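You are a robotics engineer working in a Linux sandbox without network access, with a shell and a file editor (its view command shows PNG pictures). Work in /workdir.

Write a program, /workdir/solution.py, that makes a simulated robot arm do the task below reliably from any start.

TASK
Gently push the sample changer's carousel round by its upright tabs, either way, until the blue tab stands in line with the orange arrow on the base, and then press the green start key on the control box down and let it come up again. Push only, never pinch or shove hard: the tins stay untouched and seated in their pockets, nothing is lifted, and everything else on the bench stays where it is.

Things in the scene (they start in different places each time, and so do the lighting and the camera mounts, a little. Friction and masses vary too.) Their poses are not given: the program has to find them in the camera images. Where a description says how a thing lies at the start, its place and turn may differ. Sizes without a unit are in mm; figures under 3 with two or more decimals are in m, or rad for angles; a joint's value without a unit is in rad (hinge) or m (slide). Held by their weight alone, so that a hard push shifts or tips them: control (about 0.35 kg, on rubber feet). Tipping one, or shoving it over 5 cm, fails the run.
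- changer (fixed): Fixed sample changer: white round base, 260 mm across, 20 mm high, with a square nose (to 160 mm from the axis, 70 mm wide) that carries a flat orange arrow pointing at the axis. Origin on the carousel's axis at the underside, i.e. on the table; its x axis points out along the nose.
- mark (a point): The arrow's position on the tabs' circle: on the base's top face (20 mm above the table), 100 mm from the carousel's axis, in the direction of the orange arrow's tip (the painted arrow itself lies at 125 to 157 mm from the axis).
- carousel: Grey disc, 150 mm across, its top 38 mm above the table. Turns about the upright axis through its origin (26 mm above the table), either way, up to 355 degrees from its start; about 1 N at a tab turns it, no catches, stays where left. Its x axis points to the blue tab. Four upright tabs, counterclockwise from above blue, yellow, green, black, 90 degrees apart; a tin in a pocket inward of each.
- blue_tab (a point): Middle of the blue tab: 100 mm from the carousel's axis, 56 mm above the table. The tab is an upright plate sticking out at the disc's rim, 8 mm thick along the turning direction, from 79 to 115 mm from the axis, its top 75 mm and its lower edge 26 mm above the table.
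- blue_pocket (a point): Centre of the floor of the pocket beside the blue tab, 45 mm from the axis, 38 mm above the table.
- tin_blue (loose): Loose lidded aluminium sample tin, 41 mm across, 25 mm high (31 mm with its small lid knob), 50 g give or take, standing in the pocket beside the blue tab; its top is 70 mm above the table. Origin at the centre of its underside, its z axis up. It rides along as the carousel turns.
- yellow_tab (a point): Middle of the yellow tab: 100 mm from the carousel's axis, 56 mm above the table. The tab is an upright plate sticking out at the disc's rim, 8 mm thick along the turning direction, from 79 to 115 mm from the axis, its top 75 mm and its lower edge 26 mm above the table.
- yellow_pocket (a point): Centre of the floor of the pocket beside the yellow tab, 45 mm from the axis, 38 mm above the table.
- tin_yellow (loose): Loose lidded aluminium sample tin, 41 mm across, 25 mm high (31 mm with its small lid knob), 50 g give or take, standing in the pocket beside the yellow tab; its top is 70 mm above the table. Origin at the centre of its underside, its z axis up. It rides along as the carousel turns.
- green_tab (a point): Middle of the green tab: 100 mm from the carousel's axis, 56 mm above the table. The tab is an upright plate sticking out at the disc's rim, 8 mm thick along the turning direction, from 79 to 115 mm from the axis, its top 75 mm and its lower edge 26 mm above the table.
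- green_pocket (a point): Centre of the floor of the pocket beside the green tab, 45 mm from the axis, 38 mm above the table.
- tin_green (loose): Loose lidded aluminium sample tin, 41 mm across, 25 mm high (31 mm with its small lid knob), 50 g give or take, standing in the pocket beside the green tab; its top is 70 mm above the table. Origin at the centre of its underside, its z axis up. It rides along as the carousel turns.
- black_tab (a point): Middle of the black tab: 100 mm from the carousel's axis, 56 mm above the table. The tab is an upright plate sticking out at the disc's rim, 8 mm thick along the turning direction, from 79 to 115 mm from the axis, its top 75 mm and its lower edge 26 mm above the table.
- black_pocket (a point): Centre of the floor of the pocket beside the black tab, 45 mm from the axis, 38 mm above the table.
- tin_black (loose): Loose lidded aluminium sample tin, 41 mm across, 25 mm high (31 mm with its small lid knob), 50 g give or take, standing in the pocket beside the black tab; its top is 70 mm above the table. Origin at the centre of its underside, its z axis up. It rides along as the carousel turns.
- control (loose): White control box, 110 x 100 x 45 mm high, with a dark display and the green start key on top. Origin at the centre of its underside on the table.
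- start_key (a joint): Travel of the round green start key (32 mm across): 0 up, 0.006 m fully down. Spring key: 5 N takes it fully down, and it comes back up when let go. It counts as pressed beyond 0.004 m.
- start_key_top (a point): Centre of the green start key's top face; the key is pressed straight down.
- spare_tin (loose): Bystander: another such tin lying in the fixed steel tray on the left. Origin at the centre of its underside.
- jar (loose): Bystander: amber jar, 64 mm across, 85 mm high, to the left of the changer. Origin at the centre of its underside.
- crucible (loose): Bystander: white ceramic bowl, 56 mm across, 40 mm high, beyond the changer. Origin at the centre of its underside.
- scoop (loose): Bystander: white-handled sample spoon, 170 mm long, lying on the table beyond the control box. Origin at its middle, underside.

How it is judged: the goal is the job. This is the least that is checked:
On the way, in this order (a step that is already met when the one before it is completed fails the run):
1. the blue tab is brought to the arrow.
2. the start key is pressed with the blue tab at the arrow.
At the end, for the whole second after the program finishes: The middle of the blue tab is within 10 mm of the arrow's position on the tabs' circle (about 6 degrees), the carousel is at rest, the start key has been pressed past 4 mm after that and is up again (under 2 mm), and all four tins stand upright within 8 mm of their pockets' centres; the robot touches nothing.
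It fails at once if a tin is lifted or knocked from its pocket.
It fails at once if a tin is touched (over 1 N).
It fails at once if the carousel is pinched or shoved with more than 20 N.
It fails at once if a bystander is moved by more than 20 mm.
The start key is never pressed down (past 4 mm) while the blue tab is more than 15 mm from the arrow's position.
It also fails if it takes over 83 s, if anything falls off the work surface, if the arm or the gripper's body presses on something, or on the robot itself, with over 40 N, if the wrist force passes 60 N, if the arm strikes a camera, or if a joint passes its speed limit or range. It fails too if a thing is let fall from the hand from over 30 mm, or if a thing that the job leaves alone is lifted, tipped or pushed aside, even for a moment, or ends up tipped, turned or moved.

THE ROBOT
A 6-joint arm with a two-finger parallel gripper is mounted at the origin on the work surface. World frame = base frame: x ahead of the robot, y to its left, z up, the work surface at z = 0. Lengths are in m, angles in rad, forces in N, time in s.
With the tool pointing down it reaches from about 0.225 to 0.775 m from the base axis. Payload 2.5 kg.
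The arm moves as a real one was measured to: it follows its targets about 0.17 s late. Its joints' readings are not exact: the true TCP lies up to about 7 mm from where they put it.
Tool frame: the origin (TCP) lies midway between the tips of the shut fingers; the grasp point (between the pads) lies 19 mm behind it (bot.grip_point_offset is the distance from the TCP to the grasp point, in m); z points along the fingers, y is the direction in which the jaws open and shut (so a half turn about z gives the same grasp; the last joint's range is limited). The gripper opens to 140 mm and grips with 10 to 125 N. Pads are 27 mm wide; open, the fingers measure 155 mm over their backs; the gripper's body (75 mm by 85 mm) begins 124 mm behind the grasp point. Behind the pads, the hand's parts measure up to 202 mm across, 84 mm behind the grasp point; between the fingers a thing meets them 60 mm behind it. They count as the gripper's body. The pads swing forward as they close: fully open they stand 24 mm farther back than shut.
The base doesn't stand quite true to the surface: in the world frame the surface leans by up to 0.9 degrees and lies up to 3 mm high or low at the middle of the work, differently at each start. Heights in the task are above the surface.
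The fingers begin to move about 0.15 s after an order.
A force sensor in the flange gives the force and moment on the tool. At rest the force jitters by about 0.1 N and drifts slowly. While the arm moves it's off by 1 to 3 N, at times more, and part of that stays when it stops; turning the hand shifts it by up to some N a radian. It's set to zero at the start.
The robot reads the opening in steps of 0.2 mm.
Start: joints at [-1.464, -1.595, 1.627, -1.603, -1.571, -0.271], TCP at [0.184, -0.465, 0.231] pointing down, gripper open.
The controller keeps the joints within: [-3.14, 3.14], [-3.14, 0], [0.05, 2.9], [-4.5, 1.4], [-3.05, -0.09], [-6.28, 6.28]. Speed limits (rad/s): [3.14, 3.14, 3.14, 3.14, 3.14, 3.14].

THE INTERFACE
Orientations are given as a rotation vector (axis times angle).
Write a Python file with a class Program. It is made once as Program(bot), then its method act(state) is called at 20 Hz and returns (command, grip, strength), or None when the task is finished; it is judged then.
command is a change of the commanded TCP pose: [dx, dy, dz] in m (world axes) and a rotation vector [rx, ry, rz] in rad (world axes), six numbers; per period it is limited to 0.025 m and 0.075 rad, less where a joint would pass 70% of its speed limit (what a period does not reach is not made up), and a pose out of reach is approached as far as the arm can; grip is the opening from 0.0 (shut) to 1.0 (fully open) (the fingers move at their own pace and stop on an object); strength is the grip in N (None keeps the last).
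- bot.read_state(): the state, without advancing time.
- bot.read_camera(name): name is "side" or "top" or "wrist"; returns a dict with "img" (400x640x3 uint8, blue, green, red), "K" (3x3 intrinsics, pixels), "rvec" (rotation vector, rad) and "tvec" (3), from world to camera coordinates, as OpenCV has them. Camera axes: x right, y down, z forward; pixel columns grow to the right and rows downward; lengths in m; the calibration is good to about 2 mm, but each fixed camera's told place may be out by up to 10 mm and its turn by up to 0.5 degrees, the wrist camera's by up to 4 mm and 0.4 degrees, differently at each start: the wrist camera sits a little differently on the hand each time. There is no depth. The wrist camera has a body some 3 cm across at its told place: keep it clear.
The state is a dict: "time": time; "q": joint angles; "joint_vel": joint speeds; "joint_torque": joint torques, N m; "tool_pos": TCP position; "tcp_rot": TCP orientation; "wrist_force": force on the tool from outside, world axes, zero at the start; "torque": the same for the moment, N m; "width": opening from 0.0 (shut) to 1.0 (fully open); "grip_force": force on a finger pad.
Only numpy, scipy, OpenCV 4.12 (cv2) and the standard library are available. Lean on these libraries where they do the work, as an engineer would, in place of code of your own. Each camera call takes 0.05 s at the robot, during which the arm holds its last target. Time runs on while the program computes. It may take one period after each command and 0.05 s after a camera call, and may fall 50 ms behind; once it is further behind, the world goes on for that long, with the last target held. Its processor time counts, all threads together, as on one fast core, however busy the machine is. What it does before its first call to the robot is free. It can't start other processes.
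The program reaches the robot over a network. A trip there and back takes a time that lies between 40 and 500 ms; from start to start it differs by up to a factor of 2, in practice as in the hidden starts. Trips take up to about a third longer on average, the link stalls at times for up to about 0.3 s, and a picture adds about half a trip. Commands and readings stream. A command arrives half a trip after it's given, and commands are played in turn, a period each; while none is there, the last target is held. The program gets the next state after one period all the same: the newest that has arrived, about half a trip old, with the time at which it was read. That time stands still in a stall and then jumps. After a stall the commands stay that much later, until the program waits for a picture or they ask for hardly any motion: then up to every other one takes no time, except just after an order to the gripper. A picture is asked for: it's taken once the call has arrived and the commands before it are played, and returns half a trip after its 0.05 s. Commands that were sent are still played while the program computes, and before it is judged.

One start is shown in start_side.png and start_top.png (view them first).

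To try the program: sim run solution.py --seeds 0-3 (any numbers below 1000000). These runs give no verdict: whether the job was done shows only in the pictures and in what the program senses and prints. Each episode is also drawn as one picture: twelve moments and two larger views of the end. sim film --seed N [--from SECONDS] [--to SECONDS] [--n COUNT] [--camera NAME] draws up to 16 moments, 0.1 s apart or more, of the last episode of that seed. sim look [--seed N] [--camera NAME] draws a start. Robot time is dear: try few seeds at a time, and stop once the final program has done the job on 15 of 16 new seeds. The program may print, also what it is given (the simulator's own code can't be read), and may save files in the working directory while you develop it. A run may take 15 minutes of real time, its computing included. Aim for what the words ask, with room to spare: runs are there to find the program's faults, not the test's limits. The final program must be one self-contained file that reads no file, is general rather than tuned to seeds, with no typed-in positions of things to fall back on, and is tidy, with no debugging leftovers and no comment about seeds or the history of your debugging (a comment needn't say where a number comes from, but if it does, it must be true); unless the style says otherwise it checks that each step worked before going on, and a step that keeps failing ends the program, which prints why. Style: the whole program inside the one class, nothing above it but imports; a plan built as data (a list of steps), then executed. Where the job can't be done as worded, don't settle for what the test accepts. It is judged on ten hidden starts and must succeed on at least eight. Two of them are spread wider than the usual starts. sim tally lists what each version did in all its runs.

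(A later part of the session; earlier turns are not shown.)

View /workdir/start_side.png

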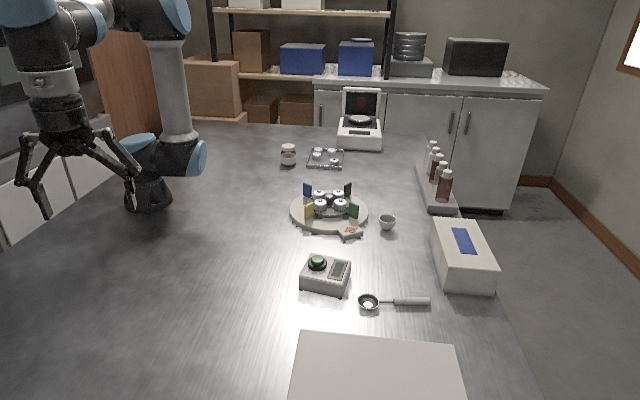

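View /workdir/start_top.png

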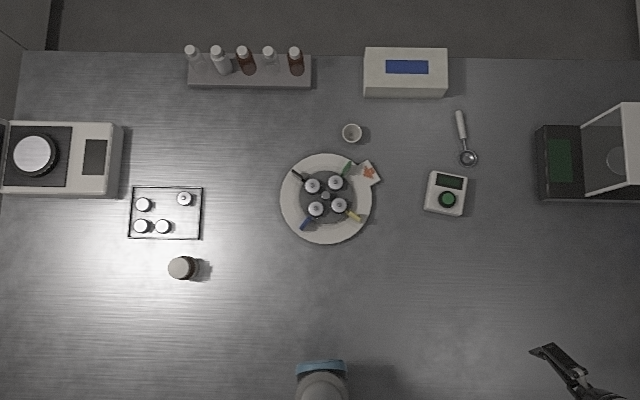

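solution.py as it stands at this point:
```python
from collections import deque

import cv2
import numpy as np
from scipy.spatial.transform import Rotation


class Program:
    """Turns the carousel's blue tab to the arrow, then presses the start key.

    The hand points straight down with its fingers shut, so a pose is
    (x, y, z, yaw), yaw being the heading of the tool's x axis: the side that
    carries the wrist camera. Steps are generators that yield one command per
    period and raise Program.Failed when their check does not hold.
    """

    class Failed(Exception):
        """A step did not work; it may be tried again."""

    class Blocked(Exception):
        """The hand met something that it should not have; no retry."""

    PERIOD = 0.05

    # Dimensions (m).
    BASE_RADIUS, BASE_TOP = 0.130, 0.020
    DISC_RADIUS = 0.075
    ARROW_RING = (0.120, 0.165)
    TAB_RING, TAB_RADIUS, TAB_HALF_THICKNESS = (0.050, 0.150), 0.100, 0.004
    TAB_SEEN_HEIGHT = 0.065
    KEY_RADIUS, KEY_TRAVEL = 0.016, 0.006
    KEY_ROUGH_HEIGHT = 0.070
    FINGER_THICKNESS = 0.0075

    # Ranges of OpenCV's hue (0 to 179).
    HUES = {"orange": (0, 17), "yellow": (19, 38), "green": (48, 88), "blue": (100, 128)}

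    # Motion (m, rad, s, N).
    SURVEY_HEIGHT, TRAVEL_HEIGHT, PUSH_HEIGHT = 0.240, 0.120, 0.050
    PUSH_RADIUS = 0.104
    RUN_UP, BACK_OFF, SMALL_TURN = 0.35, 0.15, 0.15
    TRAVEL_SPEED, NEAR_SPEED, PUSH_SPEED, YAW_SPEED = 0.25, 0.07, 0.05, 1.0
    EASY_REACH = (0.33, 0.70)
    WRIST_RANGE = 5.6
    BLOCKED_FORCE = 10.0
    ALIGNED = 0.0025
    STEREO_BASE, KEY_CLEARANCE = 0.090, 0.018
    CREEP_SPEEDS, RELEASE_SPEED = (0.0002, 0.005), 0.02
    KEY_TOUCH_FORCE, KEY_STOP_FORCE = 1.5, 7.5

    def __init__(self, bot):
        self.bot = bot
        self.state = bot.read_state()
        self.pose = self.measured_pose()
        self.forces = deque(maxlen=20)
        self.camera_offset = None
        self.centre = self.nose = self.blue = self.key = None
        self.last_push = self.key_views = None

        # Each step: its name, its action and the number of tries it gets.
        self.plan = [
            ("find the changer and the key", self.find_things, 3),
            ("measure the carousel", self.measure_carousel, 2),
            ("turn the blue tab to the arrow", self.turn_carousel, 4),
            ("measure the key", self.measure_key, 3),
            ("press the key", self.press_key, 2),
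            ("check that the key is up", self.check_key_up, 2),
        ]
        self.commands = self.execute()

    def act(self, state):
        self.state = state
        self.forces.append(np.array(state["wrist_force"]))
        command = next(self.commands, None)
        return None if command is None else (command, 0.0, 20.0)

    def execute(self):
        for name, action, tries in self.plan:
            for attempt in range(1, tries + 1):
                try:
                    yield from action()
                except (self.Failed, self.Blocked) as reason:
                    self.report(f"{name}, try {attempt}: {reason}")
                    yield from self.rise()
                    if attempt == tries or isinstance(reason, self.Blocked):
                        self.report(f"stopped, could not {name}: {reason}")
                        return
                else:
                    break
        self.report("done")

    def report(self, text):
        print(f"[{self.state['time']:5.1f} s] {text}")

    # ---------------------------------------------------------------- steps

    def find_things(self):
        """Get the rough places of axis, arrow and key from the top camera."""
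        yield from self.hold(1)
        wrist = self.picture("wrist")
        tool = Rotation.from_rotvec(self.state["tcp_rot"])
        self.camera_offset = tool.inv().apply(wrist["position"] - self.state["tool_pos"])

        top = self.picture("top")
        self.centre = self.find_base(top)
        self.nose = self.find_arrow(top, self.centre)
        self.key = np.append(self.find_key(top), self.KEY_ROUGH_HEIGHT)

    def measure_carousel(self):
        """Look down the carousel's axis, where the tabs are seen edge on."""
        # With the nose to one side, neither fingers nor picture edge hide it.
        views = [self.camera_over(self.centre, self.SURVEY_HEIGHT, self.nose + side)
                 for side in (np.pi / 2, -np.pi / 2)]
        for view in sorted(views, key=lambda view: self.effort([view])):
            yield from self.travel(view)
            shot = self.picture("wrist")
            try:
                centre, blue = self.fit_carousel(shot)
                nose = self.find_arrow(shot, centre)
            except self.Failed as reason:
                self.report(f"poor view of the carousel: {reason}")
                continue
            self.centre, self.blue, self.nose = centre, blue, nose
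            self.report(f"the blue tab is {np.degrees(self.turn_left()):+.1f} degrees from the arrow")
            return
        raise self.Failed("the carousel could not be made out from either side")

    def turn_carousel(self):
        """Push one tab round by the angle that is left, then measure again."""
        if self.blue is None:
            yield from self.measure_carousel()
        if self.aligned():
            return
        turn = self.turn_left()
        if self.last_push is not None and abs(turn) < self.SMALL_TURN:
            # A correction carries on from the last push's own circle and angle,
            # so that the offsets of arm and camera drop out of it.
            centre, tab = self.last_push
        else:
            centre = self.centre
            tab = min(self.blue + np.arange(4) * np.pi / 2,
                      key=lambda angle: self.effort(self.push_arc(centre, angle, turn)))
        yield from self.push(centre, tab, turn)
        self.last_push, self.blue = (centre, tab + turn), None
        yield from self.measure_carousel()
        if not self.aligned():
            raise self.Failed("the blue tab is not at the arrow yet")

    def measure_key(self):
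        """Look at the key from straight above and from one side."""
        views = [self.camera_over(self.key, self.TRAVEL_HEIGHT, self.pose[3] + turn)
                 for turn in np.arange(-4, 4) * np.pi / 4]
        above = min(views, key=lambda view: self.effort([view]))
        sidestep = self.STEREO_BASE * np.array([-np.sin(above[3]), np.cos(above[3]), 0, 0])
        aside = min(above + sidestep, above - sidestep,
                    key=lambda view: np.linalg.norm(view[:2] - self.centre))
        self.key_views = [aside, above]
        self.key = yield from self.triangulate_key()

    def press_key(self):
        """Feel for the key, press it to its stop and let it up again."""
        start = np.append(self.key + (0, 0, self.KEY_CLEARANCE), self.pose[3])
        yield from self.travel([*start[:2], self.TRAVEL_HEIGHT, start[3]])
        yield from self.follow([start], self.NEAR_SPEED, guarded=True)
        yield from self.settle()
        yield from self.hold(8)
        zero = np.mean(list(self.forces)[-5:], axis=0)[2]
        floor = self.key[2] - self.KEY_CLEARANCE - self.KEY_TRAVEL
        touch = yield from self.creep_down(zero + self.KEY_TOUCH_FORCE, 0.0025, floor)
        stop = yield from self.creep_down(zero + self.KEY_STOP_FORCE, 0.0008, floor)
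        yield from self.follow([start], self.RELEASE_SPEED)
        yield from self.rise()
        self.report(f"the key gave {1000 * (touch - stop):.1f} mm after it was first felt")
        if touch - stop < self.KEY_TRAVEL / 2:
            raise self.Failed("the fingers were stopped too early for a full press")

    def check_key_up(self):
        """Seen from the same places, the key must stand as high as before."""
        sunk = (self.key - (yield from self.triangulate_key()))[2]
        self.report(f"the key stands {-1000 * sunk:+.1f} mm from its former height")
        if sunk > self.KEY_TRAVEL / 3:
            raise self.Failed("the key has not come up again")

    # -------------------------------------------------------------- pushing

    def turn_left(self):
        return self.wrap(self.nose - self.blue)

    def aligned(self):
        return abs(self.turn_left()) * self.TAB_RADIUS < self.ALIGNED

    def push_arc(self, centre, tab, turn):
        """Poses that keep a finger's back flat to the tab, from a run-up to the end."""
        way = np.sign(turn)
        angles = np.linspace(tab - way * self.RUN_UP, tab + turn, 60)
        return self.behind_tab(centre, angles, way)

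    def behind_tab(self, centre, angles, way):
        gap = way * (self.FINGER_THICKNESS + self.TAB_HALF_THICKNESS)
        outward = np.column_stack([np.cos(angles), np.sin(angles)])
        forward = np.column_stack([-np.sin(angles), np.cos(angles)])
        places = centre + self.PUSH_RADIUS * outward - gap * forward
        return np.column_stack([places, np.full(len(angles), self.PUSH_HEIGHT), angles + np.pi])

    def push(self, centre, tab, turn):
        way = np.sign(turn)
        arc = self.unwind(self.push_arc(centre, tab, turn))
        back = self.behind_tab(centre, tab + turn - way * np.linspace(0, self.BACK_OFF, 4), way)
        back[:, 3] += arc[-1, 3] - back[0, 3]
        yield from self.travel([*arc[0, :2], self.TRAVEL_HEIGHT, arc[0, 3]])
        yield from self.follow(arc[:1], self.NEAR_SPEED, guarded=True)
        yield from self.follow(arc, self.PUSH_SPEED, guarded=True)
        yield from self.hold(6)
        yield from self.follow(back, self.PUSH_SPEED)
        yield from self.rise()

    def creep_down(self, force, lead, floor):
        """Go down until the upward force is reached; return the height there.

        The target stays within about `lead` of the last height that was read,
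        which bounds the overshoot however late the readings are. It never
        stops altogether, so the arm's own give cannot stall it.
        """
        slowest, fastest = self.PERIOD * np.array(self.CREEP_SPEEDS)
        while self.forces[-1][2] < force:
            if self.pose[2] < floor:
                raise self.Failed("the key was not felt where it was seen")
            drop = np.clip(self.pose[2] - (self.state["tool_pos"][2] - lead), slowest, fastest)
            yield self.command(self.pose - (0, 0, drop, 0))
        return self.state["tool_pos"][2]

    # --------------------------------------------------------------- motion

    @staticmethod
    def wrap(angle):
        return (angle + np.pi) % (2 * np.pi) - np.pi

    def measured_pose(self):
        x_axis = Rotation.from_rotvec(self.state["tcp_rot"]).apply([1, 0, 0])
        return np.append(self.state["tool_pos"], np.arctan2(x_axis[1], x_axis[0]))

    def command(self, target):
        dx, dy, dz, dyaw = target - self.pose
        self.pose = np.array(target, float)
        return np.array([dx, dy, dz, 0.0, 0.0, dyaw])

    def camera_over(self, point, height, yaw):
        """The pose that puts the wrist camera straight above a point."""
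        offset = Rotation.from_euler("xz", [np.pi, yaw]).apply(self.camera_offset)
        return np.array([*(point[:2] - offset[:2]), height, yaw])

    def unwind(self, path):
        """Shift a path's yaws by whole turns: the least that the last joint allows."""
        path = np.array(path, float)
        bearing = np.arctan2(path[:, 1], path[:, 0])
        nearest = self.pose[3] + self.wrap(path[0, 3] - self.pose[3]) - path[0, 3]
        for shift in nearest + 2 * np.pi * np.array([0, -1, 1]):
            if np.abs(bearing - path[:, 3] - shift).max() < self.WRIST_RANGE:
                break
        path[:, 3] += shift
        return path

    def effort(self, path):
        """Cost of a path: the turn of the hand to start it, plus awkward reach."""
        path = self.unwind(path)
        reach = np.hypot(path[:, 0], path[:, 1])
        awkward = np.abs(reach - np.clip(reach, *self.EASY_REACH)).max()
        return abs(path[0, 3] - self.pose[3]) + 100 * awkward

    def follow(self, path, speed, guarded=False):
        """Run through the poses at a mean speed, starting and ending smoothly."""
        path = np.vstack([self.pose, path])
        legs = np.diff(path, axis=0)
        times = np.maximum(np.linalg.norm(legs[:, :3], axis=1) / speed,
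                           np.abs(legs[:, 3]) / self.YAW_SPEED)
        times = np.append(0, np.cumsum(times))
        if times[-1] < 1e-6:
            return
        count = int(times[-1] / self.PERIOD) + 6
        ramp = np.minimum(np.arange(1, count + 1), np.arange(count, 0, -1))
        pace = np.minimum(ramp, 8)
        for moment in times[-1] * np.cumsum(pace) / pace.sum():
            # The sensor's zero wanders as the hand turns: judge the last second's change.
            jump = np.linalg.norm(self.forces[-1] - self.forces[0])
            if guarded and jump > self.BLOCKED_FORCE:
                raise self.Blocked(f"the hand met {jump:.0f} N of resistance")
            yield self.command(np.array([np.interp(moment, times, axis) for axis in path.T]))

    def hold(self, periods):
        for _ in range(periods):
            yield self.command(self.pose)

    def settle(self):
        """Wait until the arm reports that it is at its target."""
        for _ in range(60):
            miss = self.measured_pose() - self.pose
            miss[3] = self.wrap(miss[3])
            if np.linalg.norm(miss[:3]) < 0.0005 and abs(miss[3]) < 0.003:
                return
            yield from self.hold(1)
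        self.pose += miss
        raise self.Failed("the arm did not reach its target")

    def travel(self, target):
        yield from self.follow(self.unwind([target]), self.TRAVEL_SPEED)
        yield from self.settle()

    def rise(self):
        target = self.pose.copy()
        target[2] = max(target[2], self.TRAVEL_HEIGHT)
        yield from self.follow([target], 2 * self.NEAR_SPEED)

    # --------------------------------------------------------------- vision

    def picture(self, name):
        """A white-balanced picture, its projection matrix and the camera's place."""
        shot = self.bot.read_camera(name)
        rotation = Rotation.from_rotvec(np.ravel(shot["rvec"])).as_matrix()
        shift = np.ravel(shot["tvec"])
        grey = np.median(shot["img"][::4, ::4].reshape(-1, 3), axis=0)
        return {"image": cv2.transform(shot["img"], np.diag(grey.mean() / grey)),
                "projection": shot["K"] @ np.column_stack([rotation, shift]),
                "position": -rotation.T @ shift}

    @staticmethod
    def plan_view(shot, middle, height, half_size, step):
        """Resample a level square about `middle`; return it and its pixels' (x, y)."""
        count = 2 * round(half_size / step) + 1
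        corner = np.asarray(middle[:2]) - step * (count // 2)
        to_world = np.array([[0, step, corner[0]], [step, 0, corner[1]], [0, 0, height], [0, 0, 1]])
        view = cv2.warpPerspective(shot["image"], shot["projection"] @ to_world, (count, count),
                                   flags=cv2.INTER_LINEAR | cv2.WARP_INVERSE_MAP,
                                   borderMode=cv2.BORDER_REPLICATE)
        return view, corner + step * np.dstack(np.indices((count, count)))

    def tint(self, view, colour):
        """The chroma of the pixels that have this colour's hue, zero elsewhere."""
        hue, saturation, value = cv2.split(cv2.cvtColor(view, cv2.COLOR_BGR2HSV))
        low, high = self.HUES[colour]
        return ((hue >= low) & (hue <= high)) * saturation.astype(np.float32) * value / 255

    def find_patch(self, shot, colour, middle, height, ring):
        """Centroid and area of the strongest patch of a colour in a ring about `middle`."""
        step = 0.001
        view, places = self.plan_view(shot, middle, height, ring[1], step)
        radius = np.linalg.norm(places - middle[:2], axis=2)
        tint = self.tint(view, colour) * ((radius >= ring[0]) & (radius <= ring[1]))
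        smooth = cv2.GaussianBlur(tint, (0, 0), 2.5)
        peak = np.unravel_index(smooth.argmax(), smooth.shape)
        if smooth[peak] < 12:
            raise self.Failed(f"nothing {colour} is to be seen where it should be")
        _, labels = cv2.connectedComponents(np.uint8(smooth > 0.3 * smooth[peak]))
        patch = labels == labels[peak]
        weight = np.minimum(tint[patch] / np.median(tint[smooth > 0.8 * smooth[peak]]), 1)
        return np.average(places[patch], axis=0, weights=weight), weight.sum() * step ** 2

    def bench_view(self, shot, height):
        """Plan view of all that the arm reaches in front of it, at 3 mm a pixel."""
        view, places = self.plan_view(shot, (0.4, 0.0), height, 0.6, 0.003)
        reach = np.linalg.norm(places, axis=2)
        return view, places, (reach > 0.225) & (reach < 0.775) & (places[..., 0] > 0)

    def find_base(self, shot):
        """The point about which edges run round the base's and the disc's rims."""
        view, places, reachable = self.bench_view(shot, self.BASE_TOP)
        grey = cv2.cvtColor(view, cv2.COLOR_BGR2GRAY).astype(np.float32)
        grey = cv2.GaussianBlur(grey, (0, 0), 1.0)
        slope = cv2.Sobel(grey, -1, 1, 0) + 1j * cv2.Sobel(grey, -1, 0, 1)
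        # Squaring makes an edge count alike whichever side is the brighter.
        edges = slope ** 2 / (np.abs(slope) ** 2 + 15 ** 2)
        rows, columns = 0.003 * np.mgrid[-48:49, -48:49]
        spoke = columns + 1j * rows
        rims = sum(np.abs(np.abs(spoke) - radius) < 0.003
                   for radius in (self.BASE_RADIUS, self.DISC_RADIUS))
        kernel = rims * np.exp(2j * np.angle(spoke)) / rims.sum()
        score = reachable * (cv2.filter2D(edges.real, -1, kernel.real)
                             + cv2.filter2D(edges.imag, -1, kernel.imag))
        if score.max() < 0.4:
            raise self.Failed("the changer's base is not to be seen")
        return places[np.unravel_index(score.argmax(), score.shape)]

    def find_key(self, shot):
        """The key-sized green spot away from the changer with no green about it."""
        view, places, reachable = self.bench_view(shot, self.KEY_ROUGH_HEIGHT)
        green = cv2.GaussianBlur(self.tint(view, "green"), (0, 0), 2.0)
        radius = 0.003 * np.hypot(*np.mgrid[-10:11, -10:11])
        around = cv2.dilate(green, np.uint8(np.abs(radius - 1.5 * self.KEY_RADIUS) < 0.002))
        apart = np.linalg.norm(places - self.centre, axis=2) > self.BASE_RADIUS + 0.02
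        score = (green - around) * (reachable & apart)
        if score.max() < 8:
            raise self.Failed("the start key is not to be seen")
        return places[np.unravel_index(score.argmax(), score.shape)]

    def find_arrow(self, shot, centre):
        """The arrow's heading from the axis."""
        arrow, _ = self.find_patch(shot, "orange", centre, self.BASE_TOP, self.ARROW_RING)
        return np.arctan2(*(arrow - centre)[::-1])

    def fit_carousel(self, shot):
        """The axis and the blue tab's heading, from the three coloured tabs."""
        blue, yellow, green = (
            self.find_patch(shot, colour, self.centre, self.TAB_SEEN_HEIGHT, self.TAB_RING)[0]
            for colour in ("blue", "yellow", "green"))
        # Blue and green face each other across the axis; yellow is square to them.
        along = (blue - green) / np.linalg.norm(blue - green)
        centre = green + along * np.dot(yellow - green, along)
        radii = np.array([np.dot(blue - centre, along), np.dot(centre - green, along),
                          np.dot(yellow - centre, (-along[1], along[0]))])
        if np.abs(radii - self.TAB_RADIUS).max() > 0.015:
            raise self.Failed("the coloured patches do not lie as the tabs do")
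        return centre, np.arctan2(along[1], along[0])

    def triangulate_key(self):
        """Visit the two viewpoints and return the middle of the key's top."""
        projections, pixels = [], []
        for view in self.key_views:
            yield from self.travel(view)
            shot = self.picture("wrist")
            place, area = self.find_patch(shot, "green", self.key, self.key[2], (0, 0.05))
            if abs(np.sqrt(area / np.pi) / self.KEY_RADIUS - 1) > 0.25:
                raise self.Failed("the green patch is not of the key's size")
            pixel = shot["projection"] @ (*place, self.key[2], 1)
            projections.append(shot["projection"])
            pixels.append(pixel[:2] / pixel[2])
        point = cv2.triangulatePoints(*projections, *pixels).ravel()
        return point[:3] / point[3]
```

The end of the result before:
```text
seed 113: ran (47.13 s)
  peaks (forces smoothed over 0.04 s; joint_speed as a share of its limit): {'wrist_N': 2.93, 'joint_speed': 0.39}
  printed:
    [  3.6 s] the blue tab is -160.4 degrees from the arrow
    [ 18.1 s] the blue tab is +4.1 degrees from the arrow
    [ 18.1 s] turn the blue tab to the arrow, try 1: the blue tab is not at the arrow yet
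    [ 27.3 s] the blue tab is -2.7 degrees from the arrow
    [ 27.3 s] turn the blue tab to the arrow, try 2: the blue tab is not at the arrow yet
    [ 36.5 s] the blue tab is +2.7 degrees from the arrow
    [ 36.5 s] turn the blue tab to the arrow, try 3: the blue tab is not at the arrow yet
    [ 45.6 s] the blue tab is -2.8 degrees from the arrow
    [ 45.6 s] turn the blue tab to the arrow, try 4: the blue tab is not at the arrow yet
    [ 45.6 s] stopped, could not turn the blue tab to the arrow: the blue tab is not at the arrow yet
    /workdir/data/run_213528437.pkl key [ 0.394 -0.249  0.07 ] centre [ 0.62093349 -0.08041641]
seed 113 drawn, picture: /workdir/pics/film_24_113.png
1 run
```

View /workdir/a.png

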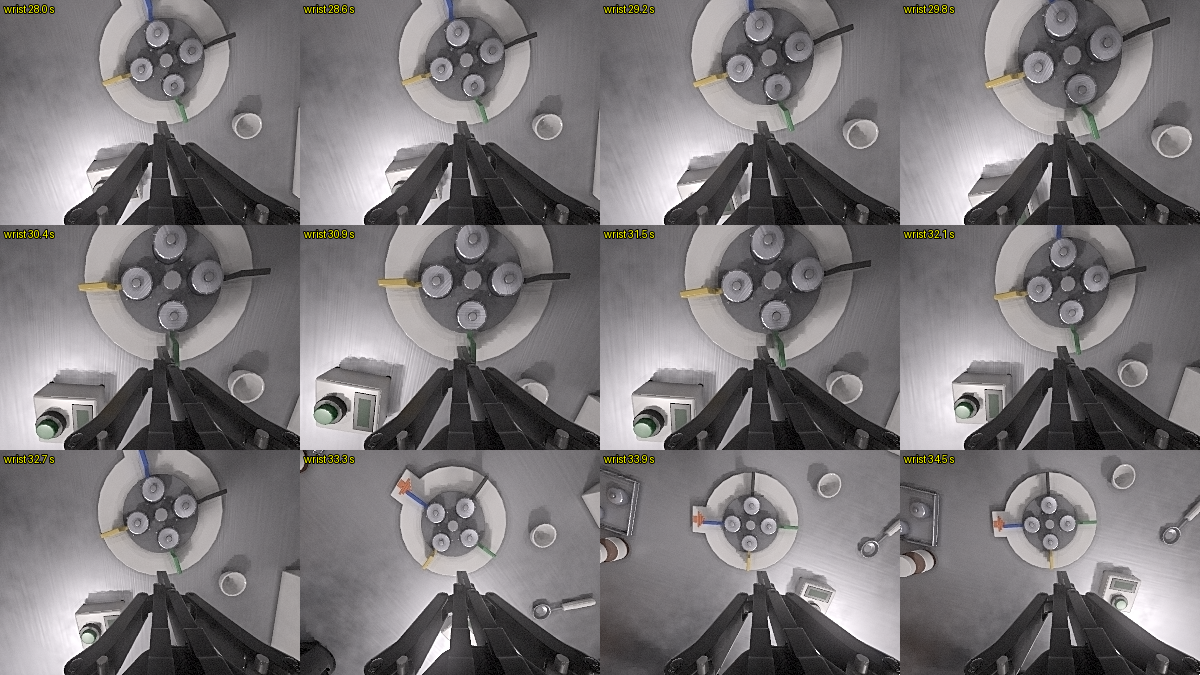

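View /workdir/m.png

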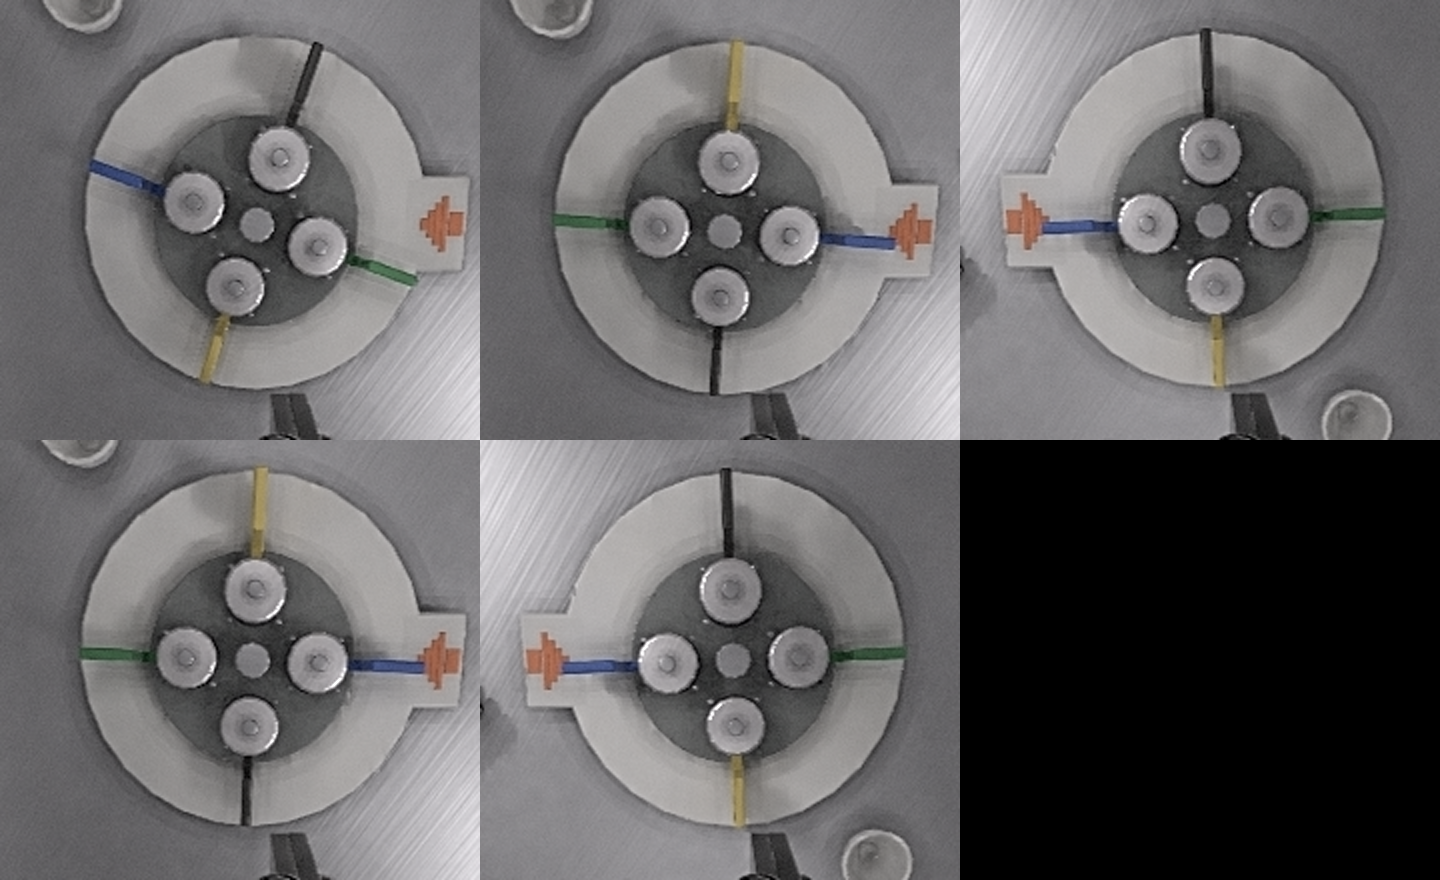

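```bash
cd /workdir; python3 - <<'E'
import pickle,numpy as np,glob,cv2
L=pickle.load(open('data/probe.pkl','rb'))
w=[c['img'] for n,c,s in L if n=='wrist']
g=lambda a:(255*(cv2.resize(a,(600,600),interpolation=cv2.INTER_CUBIC)/255.)**.55).astype('u1')
cv2.imwrite('m.png',np.hstack([g(w[1][200:300,290:390]),g(w[0][205:325,160:280]),g(L[1][1]['img'][140:230,0:90])]))
d=pickle.load(open(glob.glob('data/run_*')[0],'rb'))
for s,p in d['log']:
    if 22.5<s['time']<25: print(round(s['time'],2),p.round(4),s['tool_pos'].round(4),s['wrist_force'].round(1),round(s['width'],4))
E
```

View /workdir/m.png

```text
22.54 [ 0.7229 -0.0675  0.05   -2.8189] [ 0.7241 -0.0745  0.0511] [ 1.1 -3.3  0.2] -0.0
22.59 [ 0.7224 -0.0651  0.05   -2.7958] [ 0.7241 -0.0742  0.0506] [ 0.8 -3.3  0.3] -0.0
22.64 [ 0.7217 -0.0624  0.05   -2.7695] [ 0.724  -0.0737  0.0503] [ 1.  -3.5 -0.2] -0.0
22.69 [ 0.721  -0.0598  0.05   -2.7432] [ 0.7239 -0.0729  0.0502] [ 1.1 -3.6 -0.1] -0.0
22.74 [ 0.7201 -0.0572  0.05   -2.7168] [ 0.7237 -0.0718  0.0501] [ 1.  -3.8 -0.1] -0.0
22.79 [ 0.7193 -0.0546  0.05   -2.6905] [ 0.7235 -0.0703  0.05  ] [ 1.1 -4.1  0.1] -0.0
22.84 [ 0.7183 -0.052   0.05   -2.6641] [ 0.7231 -0.0686  0.05  ] [ 1.1 -3.3  0.4] -0.0
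22.89 [ 0.7173 -0.0494  0.05   -2.6378] [ 0.7226 -0.0665  0.05  ] [ 1.3 -4.  -0.5] -0.0
22.93 [ 0.7162 -0.0469  0.05   -2.6115] [ 0.7222 -0.0645  0.05  ] [ 0.9 -2.8 -0.1] -0.0
22.98 [ 0.715  -0.0444  0.05   -2.5851] [ 0.7216 -0.0625  0.05  ] [ 0.9 -3.1  0.2] -0.0
23.02 [ 0.7138 -0.0419  0.05   -2.5588] [ 0.721  -0.0604  0.0499] [ 1.3 -3.3 -0.3] -0.0
23.09 [ 0.7127 -0.0398  0.05   -2.5357] [ 0.7198 -0.0566  0.05  ] [ 0.8 -3.4 -0.2] -0.0
23.14 [ 0.7117 -0.038   0.05   -2.516 ] [ 0.719 -0.054  0.05 ] [ 0.7 -3.1  0.1] -0.0
23.19 [ 0.7108 -0.0365  0.05   -2.4995] [ 0.718  -0.0514  0.05  ] [ 0.9 -3.8  0.6] -0.0
23.23 [ 0.7101 -0.0353  0.05   -2.4864] [ 0.7171 -0.0493  0.05  ] [ 1.  -3.   0.4] -0.0
23.29 [ 0.7096 -0.0344  0.05   -2.4765] [ 0.7159 -0.0464  0.05  ] [ 1.1 -3.3  0.4] -0.0
23.33 [ 0.7092 -0.0338  0.05   -2.4699] [ 0.7149 -0.0444  0.05  ] [ 1.1 -3.1  0.3] -0.0
23.39 [ 0.709  -0.0335  0.05   -2.4666] [ 0.7137 -0.0418  0.0501] [ 1.6 -3.6 -0. ] -0.0
23.43 [ 0.709  -0.0335  0.05   -2.4666] [ 0.7129 -0.0402  0.0501] [ 1.2 -2.9 -0. ] -0.0
23.49 [ 0.709  -0.0335  0.05   -2.4666] [ 0.7118 -0.0382  0.0501] [ 1.7 -2.6  0.6] -0.0
23.54 [ 0.709  -0.0335  0.05   -2.4666] [ 0.7111 -0.0368  0.0502] [ 1.9 -2.8  0.7] -0.0
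23.59 [ 0.709  -0.0335  0.05   -2.4666] [ 0.7105 -0.0356  0.0502] [ 2.3 -2.1  0.5] -0.0
23.64 [ 0.709  -0.0335  0.05   -2.4666] [ 0.71   -0.0348  0.0502] [ 1.7 -2.2  0.3] -0.0
23.69 [ 0.709  -0.0335  0.05   -2.4666] [ 0.7097 -0.0343  0.0502] [ 2.4 -2.8  0.7] -0.0
23.72 [ 0.7092 -0.0339  0.05   -2.4702] [ 0.7096 -0.0341  0.0502] [ 2.8 -2.6  0.3] -0.0
23.79 [ 0.7096 -0.0345  0.05   -2.4773] [ 0.7094 -0.0338  0.0502] [ 2.7 -2.5  0.4] -0.0
23.84 [ 0.7102 -0.0355  0.05   -2.488 ] [ 0.7093 -0.0337  0.0502] [ 2.3 -2.5  0.1] -0.0
23.89 [ 0.7109 -0.0367  0.05   -2.5023] [ 0.7093 -0.0336  0.0502] [ 2.8 -2.4  0.3] -0.0
23.94 [ 0.7119 -0.0384  0.05   -2.5202] [ 0.7093 -0.0336  0.0502] [ 3.  -2.8  0.1] -0.0
23.98 [ 0.7129 -0.0403  0.05   -2.5416] [ 0.7093 -0.0337  0.0502] [ 1.7 -2.2  0.8] -0.0
24.04 [ 0.714  -0.0423  0.05   -2.563 ] [ 0.7094 -0.0339  0.0501] [ 0.9 -2.   0.1] -0.0
24.09 [ 0.7148 -0.044   0.05   -2.5809] [ 0.7095 -0.0344  0.05  ] [ 0.7 -2.3  0.1] -0.0
24.15 [ 0.7155 -0.0453  0.05   -2.5952] [ 0.7101 -0.0353  0.05  ] [ 0.8 -1.7  0.1] -0.0
24.19 [ 0.7159 -0.0464  0.05   -2.6059] [ 0.7106 -0.0362  0.05  ] [ 1.  -1.4 -0. ] -0.0
24.24 [ 0.7162 -0.047   0.05   -2.613 ] [ 0.7114 -0.0376  0.05  ] [ 1.1 -1.9 -0.1] -0.0
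24.28 [ 0.7164 -0.0474  0.05   -2.6166] [ 0.7122 -0.0389  0.05  ] [ 0.5 -2.4  0.3] -0.0
24.34 [ 0.7164 -0.0474  0.0511 -2.6166] [ 0.7132 -0.0409  0.05  ] [ 1.2 -2.2  0.1] -0.0
24.39 [ 0.7164 -0.0474  0.0533 -2.6166] [ 0.714  -0.0425  0.05  ] [ 0.7 -2.9  0.2] -0.0
24.43 [ 0.7164 -0.0474  0.0566 -2.6166] [ 0.7146 -0.0437  0.05  ] [ 0.2 -2.2 -0.3] -0.0
24.5 [ 0.7164 -0.0474  0.0609 -2.6166] [ 0.7154 -0.0453  0.05  ] [ 0.9 -2.6 -0.3] -0.0
24.54 [ 0.7164 -0.0474  0.0664 -2.6166] [ 0.7157 -0.046   0.05  ] [ 1.1 -2.6  0.4] -0.0
24.59 [ 0.7164 -0.0474  0.073  -2.6166] [ 0.716  -0.0466  0.0503] [ 1.  -2.5 -0.1] -0.0
24.63 [ 0.7164 -0.0474  0.0806 -2.6166] [ 0.7161 -0.0469  0.0509] [ 1.1 -2.7 -0.3] -0.0
24.69 [ 0.7164 -0.0474  0.0894 -2.6166] [ 0.7162 -0.0471  0.0528] [ 1.1 -2.7 -0.5] -0.0
24.75 [ 0.7164 -0.0474  0.097  -2.6166] [ 0.7162 -0.0472  0.0559] [ 1.  -2.8 -0.7] -0.0
24.79 [ 0.7164 -0.0474  0.1036 -2.6166] [ 0.7162 -0.0473  0.059 ] [ 0.6 -3.2 -0.9] -0.0
24.82 [ 0.7164 -0.0474  0.1091 -2.6166] [ 0.7163 -0.0473  0.062 ] [ 0.6 -2.6 -0.6] -0.0
24.89 [ 0.7164 -0.0474  0.1134 -2.6166] [ 0.7163 -0.0473  0.0693] [ 0.9 -3.  -1.1] -0.0
24.94 [ 0.7164 -0.0474  0.1167 -2.6166] [ 0.7164 -0.0474  0.0761] [ 1.  -3.5 -1. ] -0.0
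24.99 [ 0.7164 -0.0474  0.1189 -2.6166] [ 0.7165 -0.0474  0.0834] [ 1.2 -2.4 -0.6] -0.0
```

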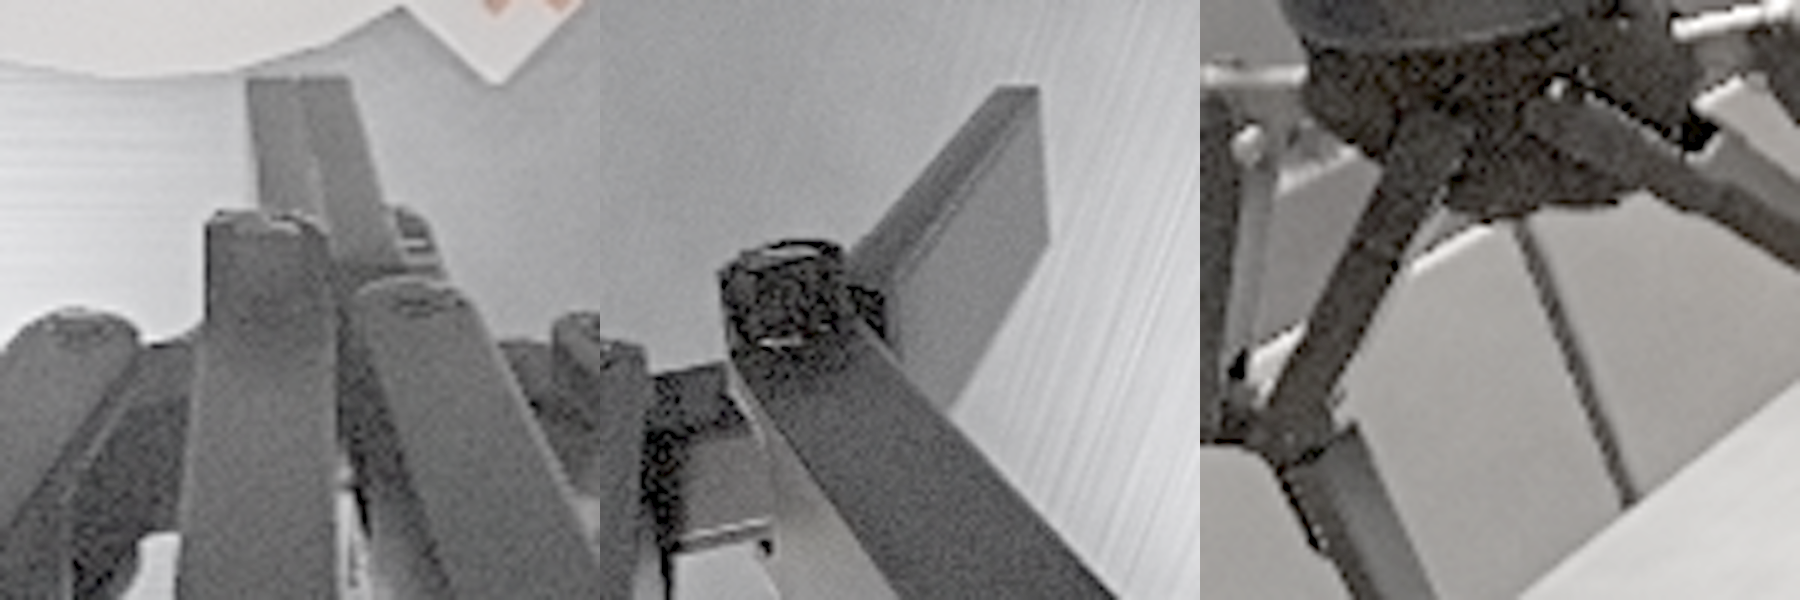

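```bash
cd /workdir; python3 - <<'E'
s=open('solution.py').read()
i=s.index('        if self.last_push is not None'); j=s.index('        if not self.aligned():\n            raise')
s=s[:i]+'''        way = np.sign(turn)
        if self.stops and abs(turn) < self.SMALL_TURN:
            # A correction keeps to the earlier circle and to the stopping angle learnt
            # for its direction, so that errors of arm, camera and finger drop out.
            tab = self.stops[way if way in self.stops else -way] - turn
        else:
            self.push_centre, self.stops = self.centre, {}
            tab = min(self.blue + np.arange(4) * np.pi / 2,
                      key=lambda angle: self.effort(self.push_arc(self.centre, angle, turn)))
        yield from self.push(self.push_centre, tab, turn)
        self.blue = None
        yield from self.measure_carousel()
        self.stops[way] = tab + turn + self.turn_left()
'''+s[j:]
for a,b in [("        self.last_push = self.key_views = None\n","        self.push_centre = self.key_views = None\n        self.stops = {}\n"),("0.120, 0.050\n","0.120, 0.055\n"),
 ('''            self.report(f"the blue tab is {np.degrees(self.turn_left()):+.1f} degrees from the arrow")''','''            degrees = np.degrees(self.turn_left())
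            self.report(f"the blue tab is {degrees:+.1f} degrees from the arrow")''')]:
    assert a in s,a; s=s.replace(a,b)
s=s.replace("turn_left","remaining_turn")
open('solution.py','w').write(s)
E
sim run solution.py --seeds 111,113
```

```text
seed 111: ran (35.44 s)
  peaks (forces smoothed over 0.04 s; joint_speed as a share of its limit): {'wrist_N': 11.99, 'joint_speed': 0.41}
  printed:
    [  3.6 s] the blue tab is +130.9 degrees from the arrow
    [ 16.6 s] the blue tab is -0.2 degrees from the arrow
    [ 31.3 s] the key gave 5.7 mm after it was first felt
    [ 33.9 s] the key stands -0.2 mm from its former height
    [ 33.9 s] done
seed 113: ran (44.62 s)
  peaks (forces smoothed over 0.04 s; joint_speed as a share of its limit): {'wrist_N': 13.85, 'joint_speed': 0.39}
  printed:
    [  3.6 s] the blue tab is -160.4 degrees from the arrow
    [ 18.1 s] the blue tab is +2.9 degrees from the arrow
    [ 18.1 s] turn the blue tab to the arrow, try 1: the blue tab is not at the arrow yet
    [ 27.1 s] the blue tab is -0.5 degrees from the arrow
    [ 40.4 s] the key gave 5.9 mm after it was first felt
    [ 43.0 s] the key stands -0.3 mm from its former height
    [ 43.0 s] done
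seed 111 drawn, picture: /workdir/pics/film_26_111.png
seed 113 drawn, picture: /workdir/pics/film_26_113.png
2 run
```

```bash
cd /workdir; (sim run solution.py --seeds 200-207; sim run solution.py --seeds 208-215) | grep -v drawn; sim tally; python3 - <<'E'
import cv2,glob,numpy as np
im=[]
for s in range(200,216):
    a=cv2.imread(sorted(glob.glob(f'pics/film_*_{s}.png'))[-1]); a=a[675:,600:][90:350,100:500].copy()
    cv2.putText(a,str(s),(5,20),0,.7,(0,255,255),2); im.append(a)
cv2.imwrite('m.png',np.vstack([np.hstack(im[i:i+4]) for i in range(0,16,4)]))
E
```

View /workdir/m.png

```text
seed 200: ran (37.98 s)
  peaks (forces smoothed over 0.04 s; joint_speed as a share of its limit): {'wrist_N': 9.35, 'joint_speed': 0.33}
  printed:
    [  4.4 s] the blue tab is -168.5 degrees from the arrow
    [ 17.3 s] the blue tab is -1.1 degrees from the arrow
    [ 33.5 s] the key gave 6.0 mm after it was first felt
    [ 36.3 s] the key stands -0.0 mm from its former height
    [ 36.3 s] done
seed 201: ran (36.4 s)
  peaks (forces smoothed over 0.04 s; joint_speed as a share of its limit): {'wrist_N': 10.45, 'joint_speed': 0.24}
  printed:
    [  4.0 s] the blue tab is +168.8 degrees from the arrow
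    [ 17.0 s] the blue tab is +1.1 degrees from the arrow
    [ 32.0 s] the key gave 6.2 mm after it was first felt
    [ 34.7 s] the key stands -0.8 mm from its former height
    [ 34.7 s] done
seed 202: ran (42.68 s)
  peaks (forces smoothed over 0.04 s; joint_speed as a share of its limit): {'wrist_N': 12.98, 'joint_speed': 0.39}
  printed:
    [  4.1 s] the blue tab is +93.5 degrees from the arrow
    [ 15.1 s] the blue tab is +1.5 degrees from the arrow
    [ 15.1 s] turn the blue tab to the arrow, try 1: the blue tab is not at the arrow yet
    [ 23.6 s] the blue tab is -0.2 degrees from the arrow
    [ 38.4 s] the key gave 6.1 mm after it was first felt
    [ 41.0 s] the key stands -0.3 mm from its former height
    [ 41.0 s] done
seed 203: ran (36.43 s)
  peaks (forces smoothed over 0.04 s; joint_speed as a share of its limit): {'wrist_N': 11.73, 'joint_speed': 0.38}
  printed:
    [  4.1 s] the blue tab is -164.0 degrees from the arrow
    [ 18.8 s] the blue tab is +0.2 degrees from the arrow
    [ 32.3 s] the key gave 6.2 mm after it was first felt
    [ 34.9 s] the key stands -0.0 mm from its former height
    [ 34.9 s] done
seed 204: ran (35.38 s)
  peaks (forces smoothed over 0.04 s; joint_speed as a share of its limit): {'wrist_N': 11.07, 'joint_speed': 0.42}
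  printed:
    [  4.1 s] the blue tab is -121.4 degrees from the arrow
    [ 15.4 s] the blue tab is -0.5 degrees from the arrow
    [ 30.9 s] the key gave 6.1 mm after it was first felt
    [ 33.7 s] the key stands -0.1 mm from its former height
    [ 33.7 s] done
seed 205: ran (43.32 s)
  peaks (forces smoothed over 0.04 s; joint_speed as a share of its limit): {'wrist_N': 11.71, 'joint_speed': 0.38}
  printed:
    [  4.1 s] the blue tab is +114.3 degrees from the arrow
    [ 16.2 s] the blue tab is -1.7 degrees from the arrow
    [ 16.2 s] turn the blue tab to the arrow, try 1: the blue tab is not at the arrow yet
    [ 25.4 s] the blue tab is +0.2 degrees from the arrow
    [ 39.1 s] the key gave 5.6 mm after it was first felt
    [ 41.7 s] the key stands -0.6 mm from its former height
    [ 41.7 s] done
seed 206: ran (35.93 s)
  peaks (forces smoothed over 0.04 s; joint_speed as a share of its limit): {'wrist_N': 8.39, 'joint_speed': 0.34}
  printed:
    [  4.3 s] the blue tab is +87.7 degrees from the arrow
    [ 15.1 s] the blue tab is -1.3 degrees from the arrow
    [ 31.5 s] the key gave 6.0 mm after it was first felt
    [ 34.4 s] the key stands +0.2 mm from its former height
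    [ 34.4 s] done
seed 207: ran (37.68 s)
  peaks (forces smoothed over 0.04 s; joint_speed as a share of its limit): {'wrist_N': 10.3, 'joint_speed': 0.24}
  printed:
    [  4.2 s] the blue tab is +148.4 degrees from the arrow
    [ 16.6 s] the blue tab is -1.3 degrees from the arrow
    [ 32.9 s] the key gave 6.1 mm after it was first felt
    [ 36.0 s] the key stands -0.1 mm from its former height
    [ 36.0 s] done
8 run
seed 208: ran (35.74 s)
  peaks (forces smoothed over 0.04 s; joint_speed as a share of its limit): {'wrist_N': 11.31, 'joint_speed': 0.34}
  printed:
    [  4.0 s] the blue tab is +110.0 degrees from the arrow
    [ 15.7 s] the blue tab is -0.8 degrees from the arrow
    [ 31.3 s] the key gave 5.1 mm after it was first felt
    [ 34.1 s] the key stands +0.0 mm from its former height
    [ 34.1 s] done
seed 209: ran (36.42 s)
  peaks (forces smoothed over 0.04 s; joint_speed as a share of its limit): {'wrist_N': 10.13, 'joint_speed': 0.31}
  printed:
    [  4.1 s] the blue tab is +126.1 degrees from the arrow
    [ 15.5 s] the blue tab is -0.6 degrees from the arrow
    [ 32.1 s] the key gave 5.6 mm after it was first felt
    [ 34.8 s] the key stands -0.1 mm from its former height
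    [ 34.8 s] done
seed 210: ran (35.3 s)
  peaks (forces smoothed over 0.04 s; joint_speed as a share of its limit): {'wrist_N': 10.75, 'joint_speed': 0.25}
  printed:
    [  4.1 s] the blue tab is -170.2 degrees from the arrow
    [ 16.8 s] the blue tab is +0.6 degrees from the arrow
    [ 31.0 s] the key gave 5.7 mm after it was first felt
    [ 33.7 s] the key stands -0.4 mm from its former height
    [ 33.7 s] done
seed 211: ran (33.92 s)
  peaks (forces smoothed over 0.04 s; joint_speed as a share of its limit): {'wrist_N': 11.98, 'joint_speed': 0.36}
  printed:
    [  4.1 s] the blue tab is +129.3 degrees from the arrow
    [ 15.5 s] the blue tab is +0.7 degrees from the arrow
    [ 29.8 s] the key gave 5.8 mm after it was first felt
    [ 32.3 s] the key stands -0.1 mm from its former height
    [ 32.3 s] done
seed 212: ran (38.52 s)
  peaks (forces smoothed over 0.04 s; joint_speed as a share of its limit): {'wrist_N': 9.5, 'joint_speed': 0.34}
  printed:
    [  4.6 s] the blue tab is +145.2 degrees from the arrow
    [ 16.9 s] the blue tab is -0.9 degrees from the arrow
    [ 34.0 s] the key gave 5.3 mm after it was first felt
    [ 36.8 s] the key stands -0.0 mm from its former height
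    [ 36.8 s] done
seed 213: ran (36.21 s)
  peaks (forces smoothed over 0.04 s; joint_speed as a share of its limit): {'wrist_N': 10.13, 'joint_speed': 0.42}
  printed:
    [  3.8 s] the blue tab is +112.7 degrees from the arrow
    [ 15.9 s] the blue tab is -0.4 degrees from the arrow
    [ 31.7 s] the key gave 5.9 mm after it was first felt
    [ 34.5 s] the key stands -0.0 mm from its former height
    [ 34.5 s] done
seed 214: ran (42.3 s)
  peaks (forces smoothed over 0.04 s; joint_speed as a share of its limit): {'wrist_N': 13.39, 'joint_speed': 0.28}
  printed:
    [  4.6 s] the blue tab is +132.7 degrees from the arrow
    [ 16.2 s] the blue tab is +1.5 degrees from the arrow
    [ 16.2 s] turn the blue tab to the arrow, try 1: the blue tab is not at the arrow yet
    [ 23.2 s] the blue tab is -0.1 degrees from the arrow
    [ 37.9 s] the key gave 5.3 mm after it was first felt
    [ 40.6 s] the key stands +0.2 mm from its former height
    [ 40.6 s] done
seed 215: ran (35.85 s)
  peaks (forces smoothed over 0.04 s; joint_speed as a share of its limit): {'wrist_N': 10.49, 'joint_speed': 0.39}
  printed:
    [  3.8 s] the blue tab is -130.2 degrees from the arrow
    [ 16.7 s] the blue tab is -0.5 degrees from the arrow
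    [ 31.6 s] the key gave 6.0 mm after it was first felt
    [ 34.3 s] the key stands -0.4 mm from its former height
    [ 34.3 s] done
8 run
version 1, probe.py: 1 runs, on seeds 1; peak wrist force 1 N, highest fall 0 mm, largest shift of a thing to be left alone 0 mm
version 2, dev.py: 2 runs, on seeds 1-2; peak wrist force 21 N, highest fall 0 mm, largest shift of a thing to be left alone 0 mm
version 3, dev.py: 4 runs, on seeds 3,13,39,48; peak wrist force 12 N, highest fall 0 mm, largest shift of a thing to be left alone 0 mm
version 4, solution.py: 16 runs, on seeds 100-115; peak wrist force 14 N, highest fall 0 mm, largest shift of a thing to be left alone 0 mm
version 5, dev.py: 1 runs, on seeds 113; peak wrist force 3 N, highest fall 0 mm, largest shift of a thing to be left alone 0 mm
version 6, solution.py as it stands: 18 runs, on seeds 111,113,200-215; peak wrist force 14 N, highest fall 0 mm, largest shift of a thing to be left alone 0 mm
```

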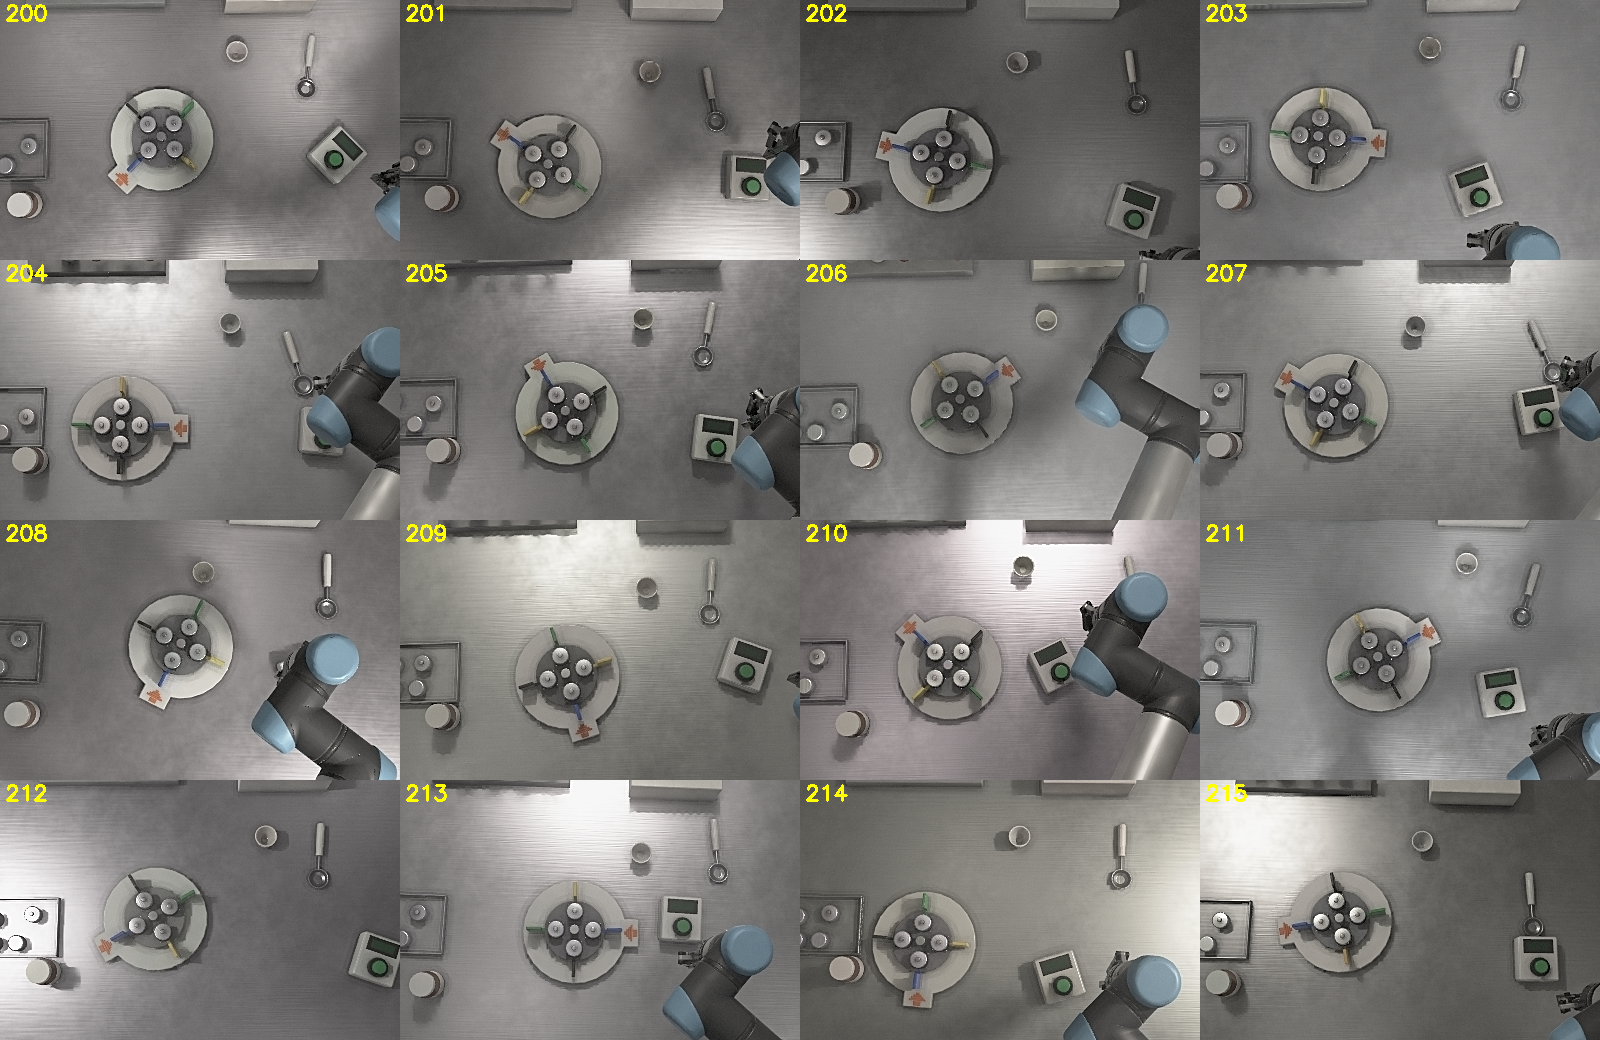

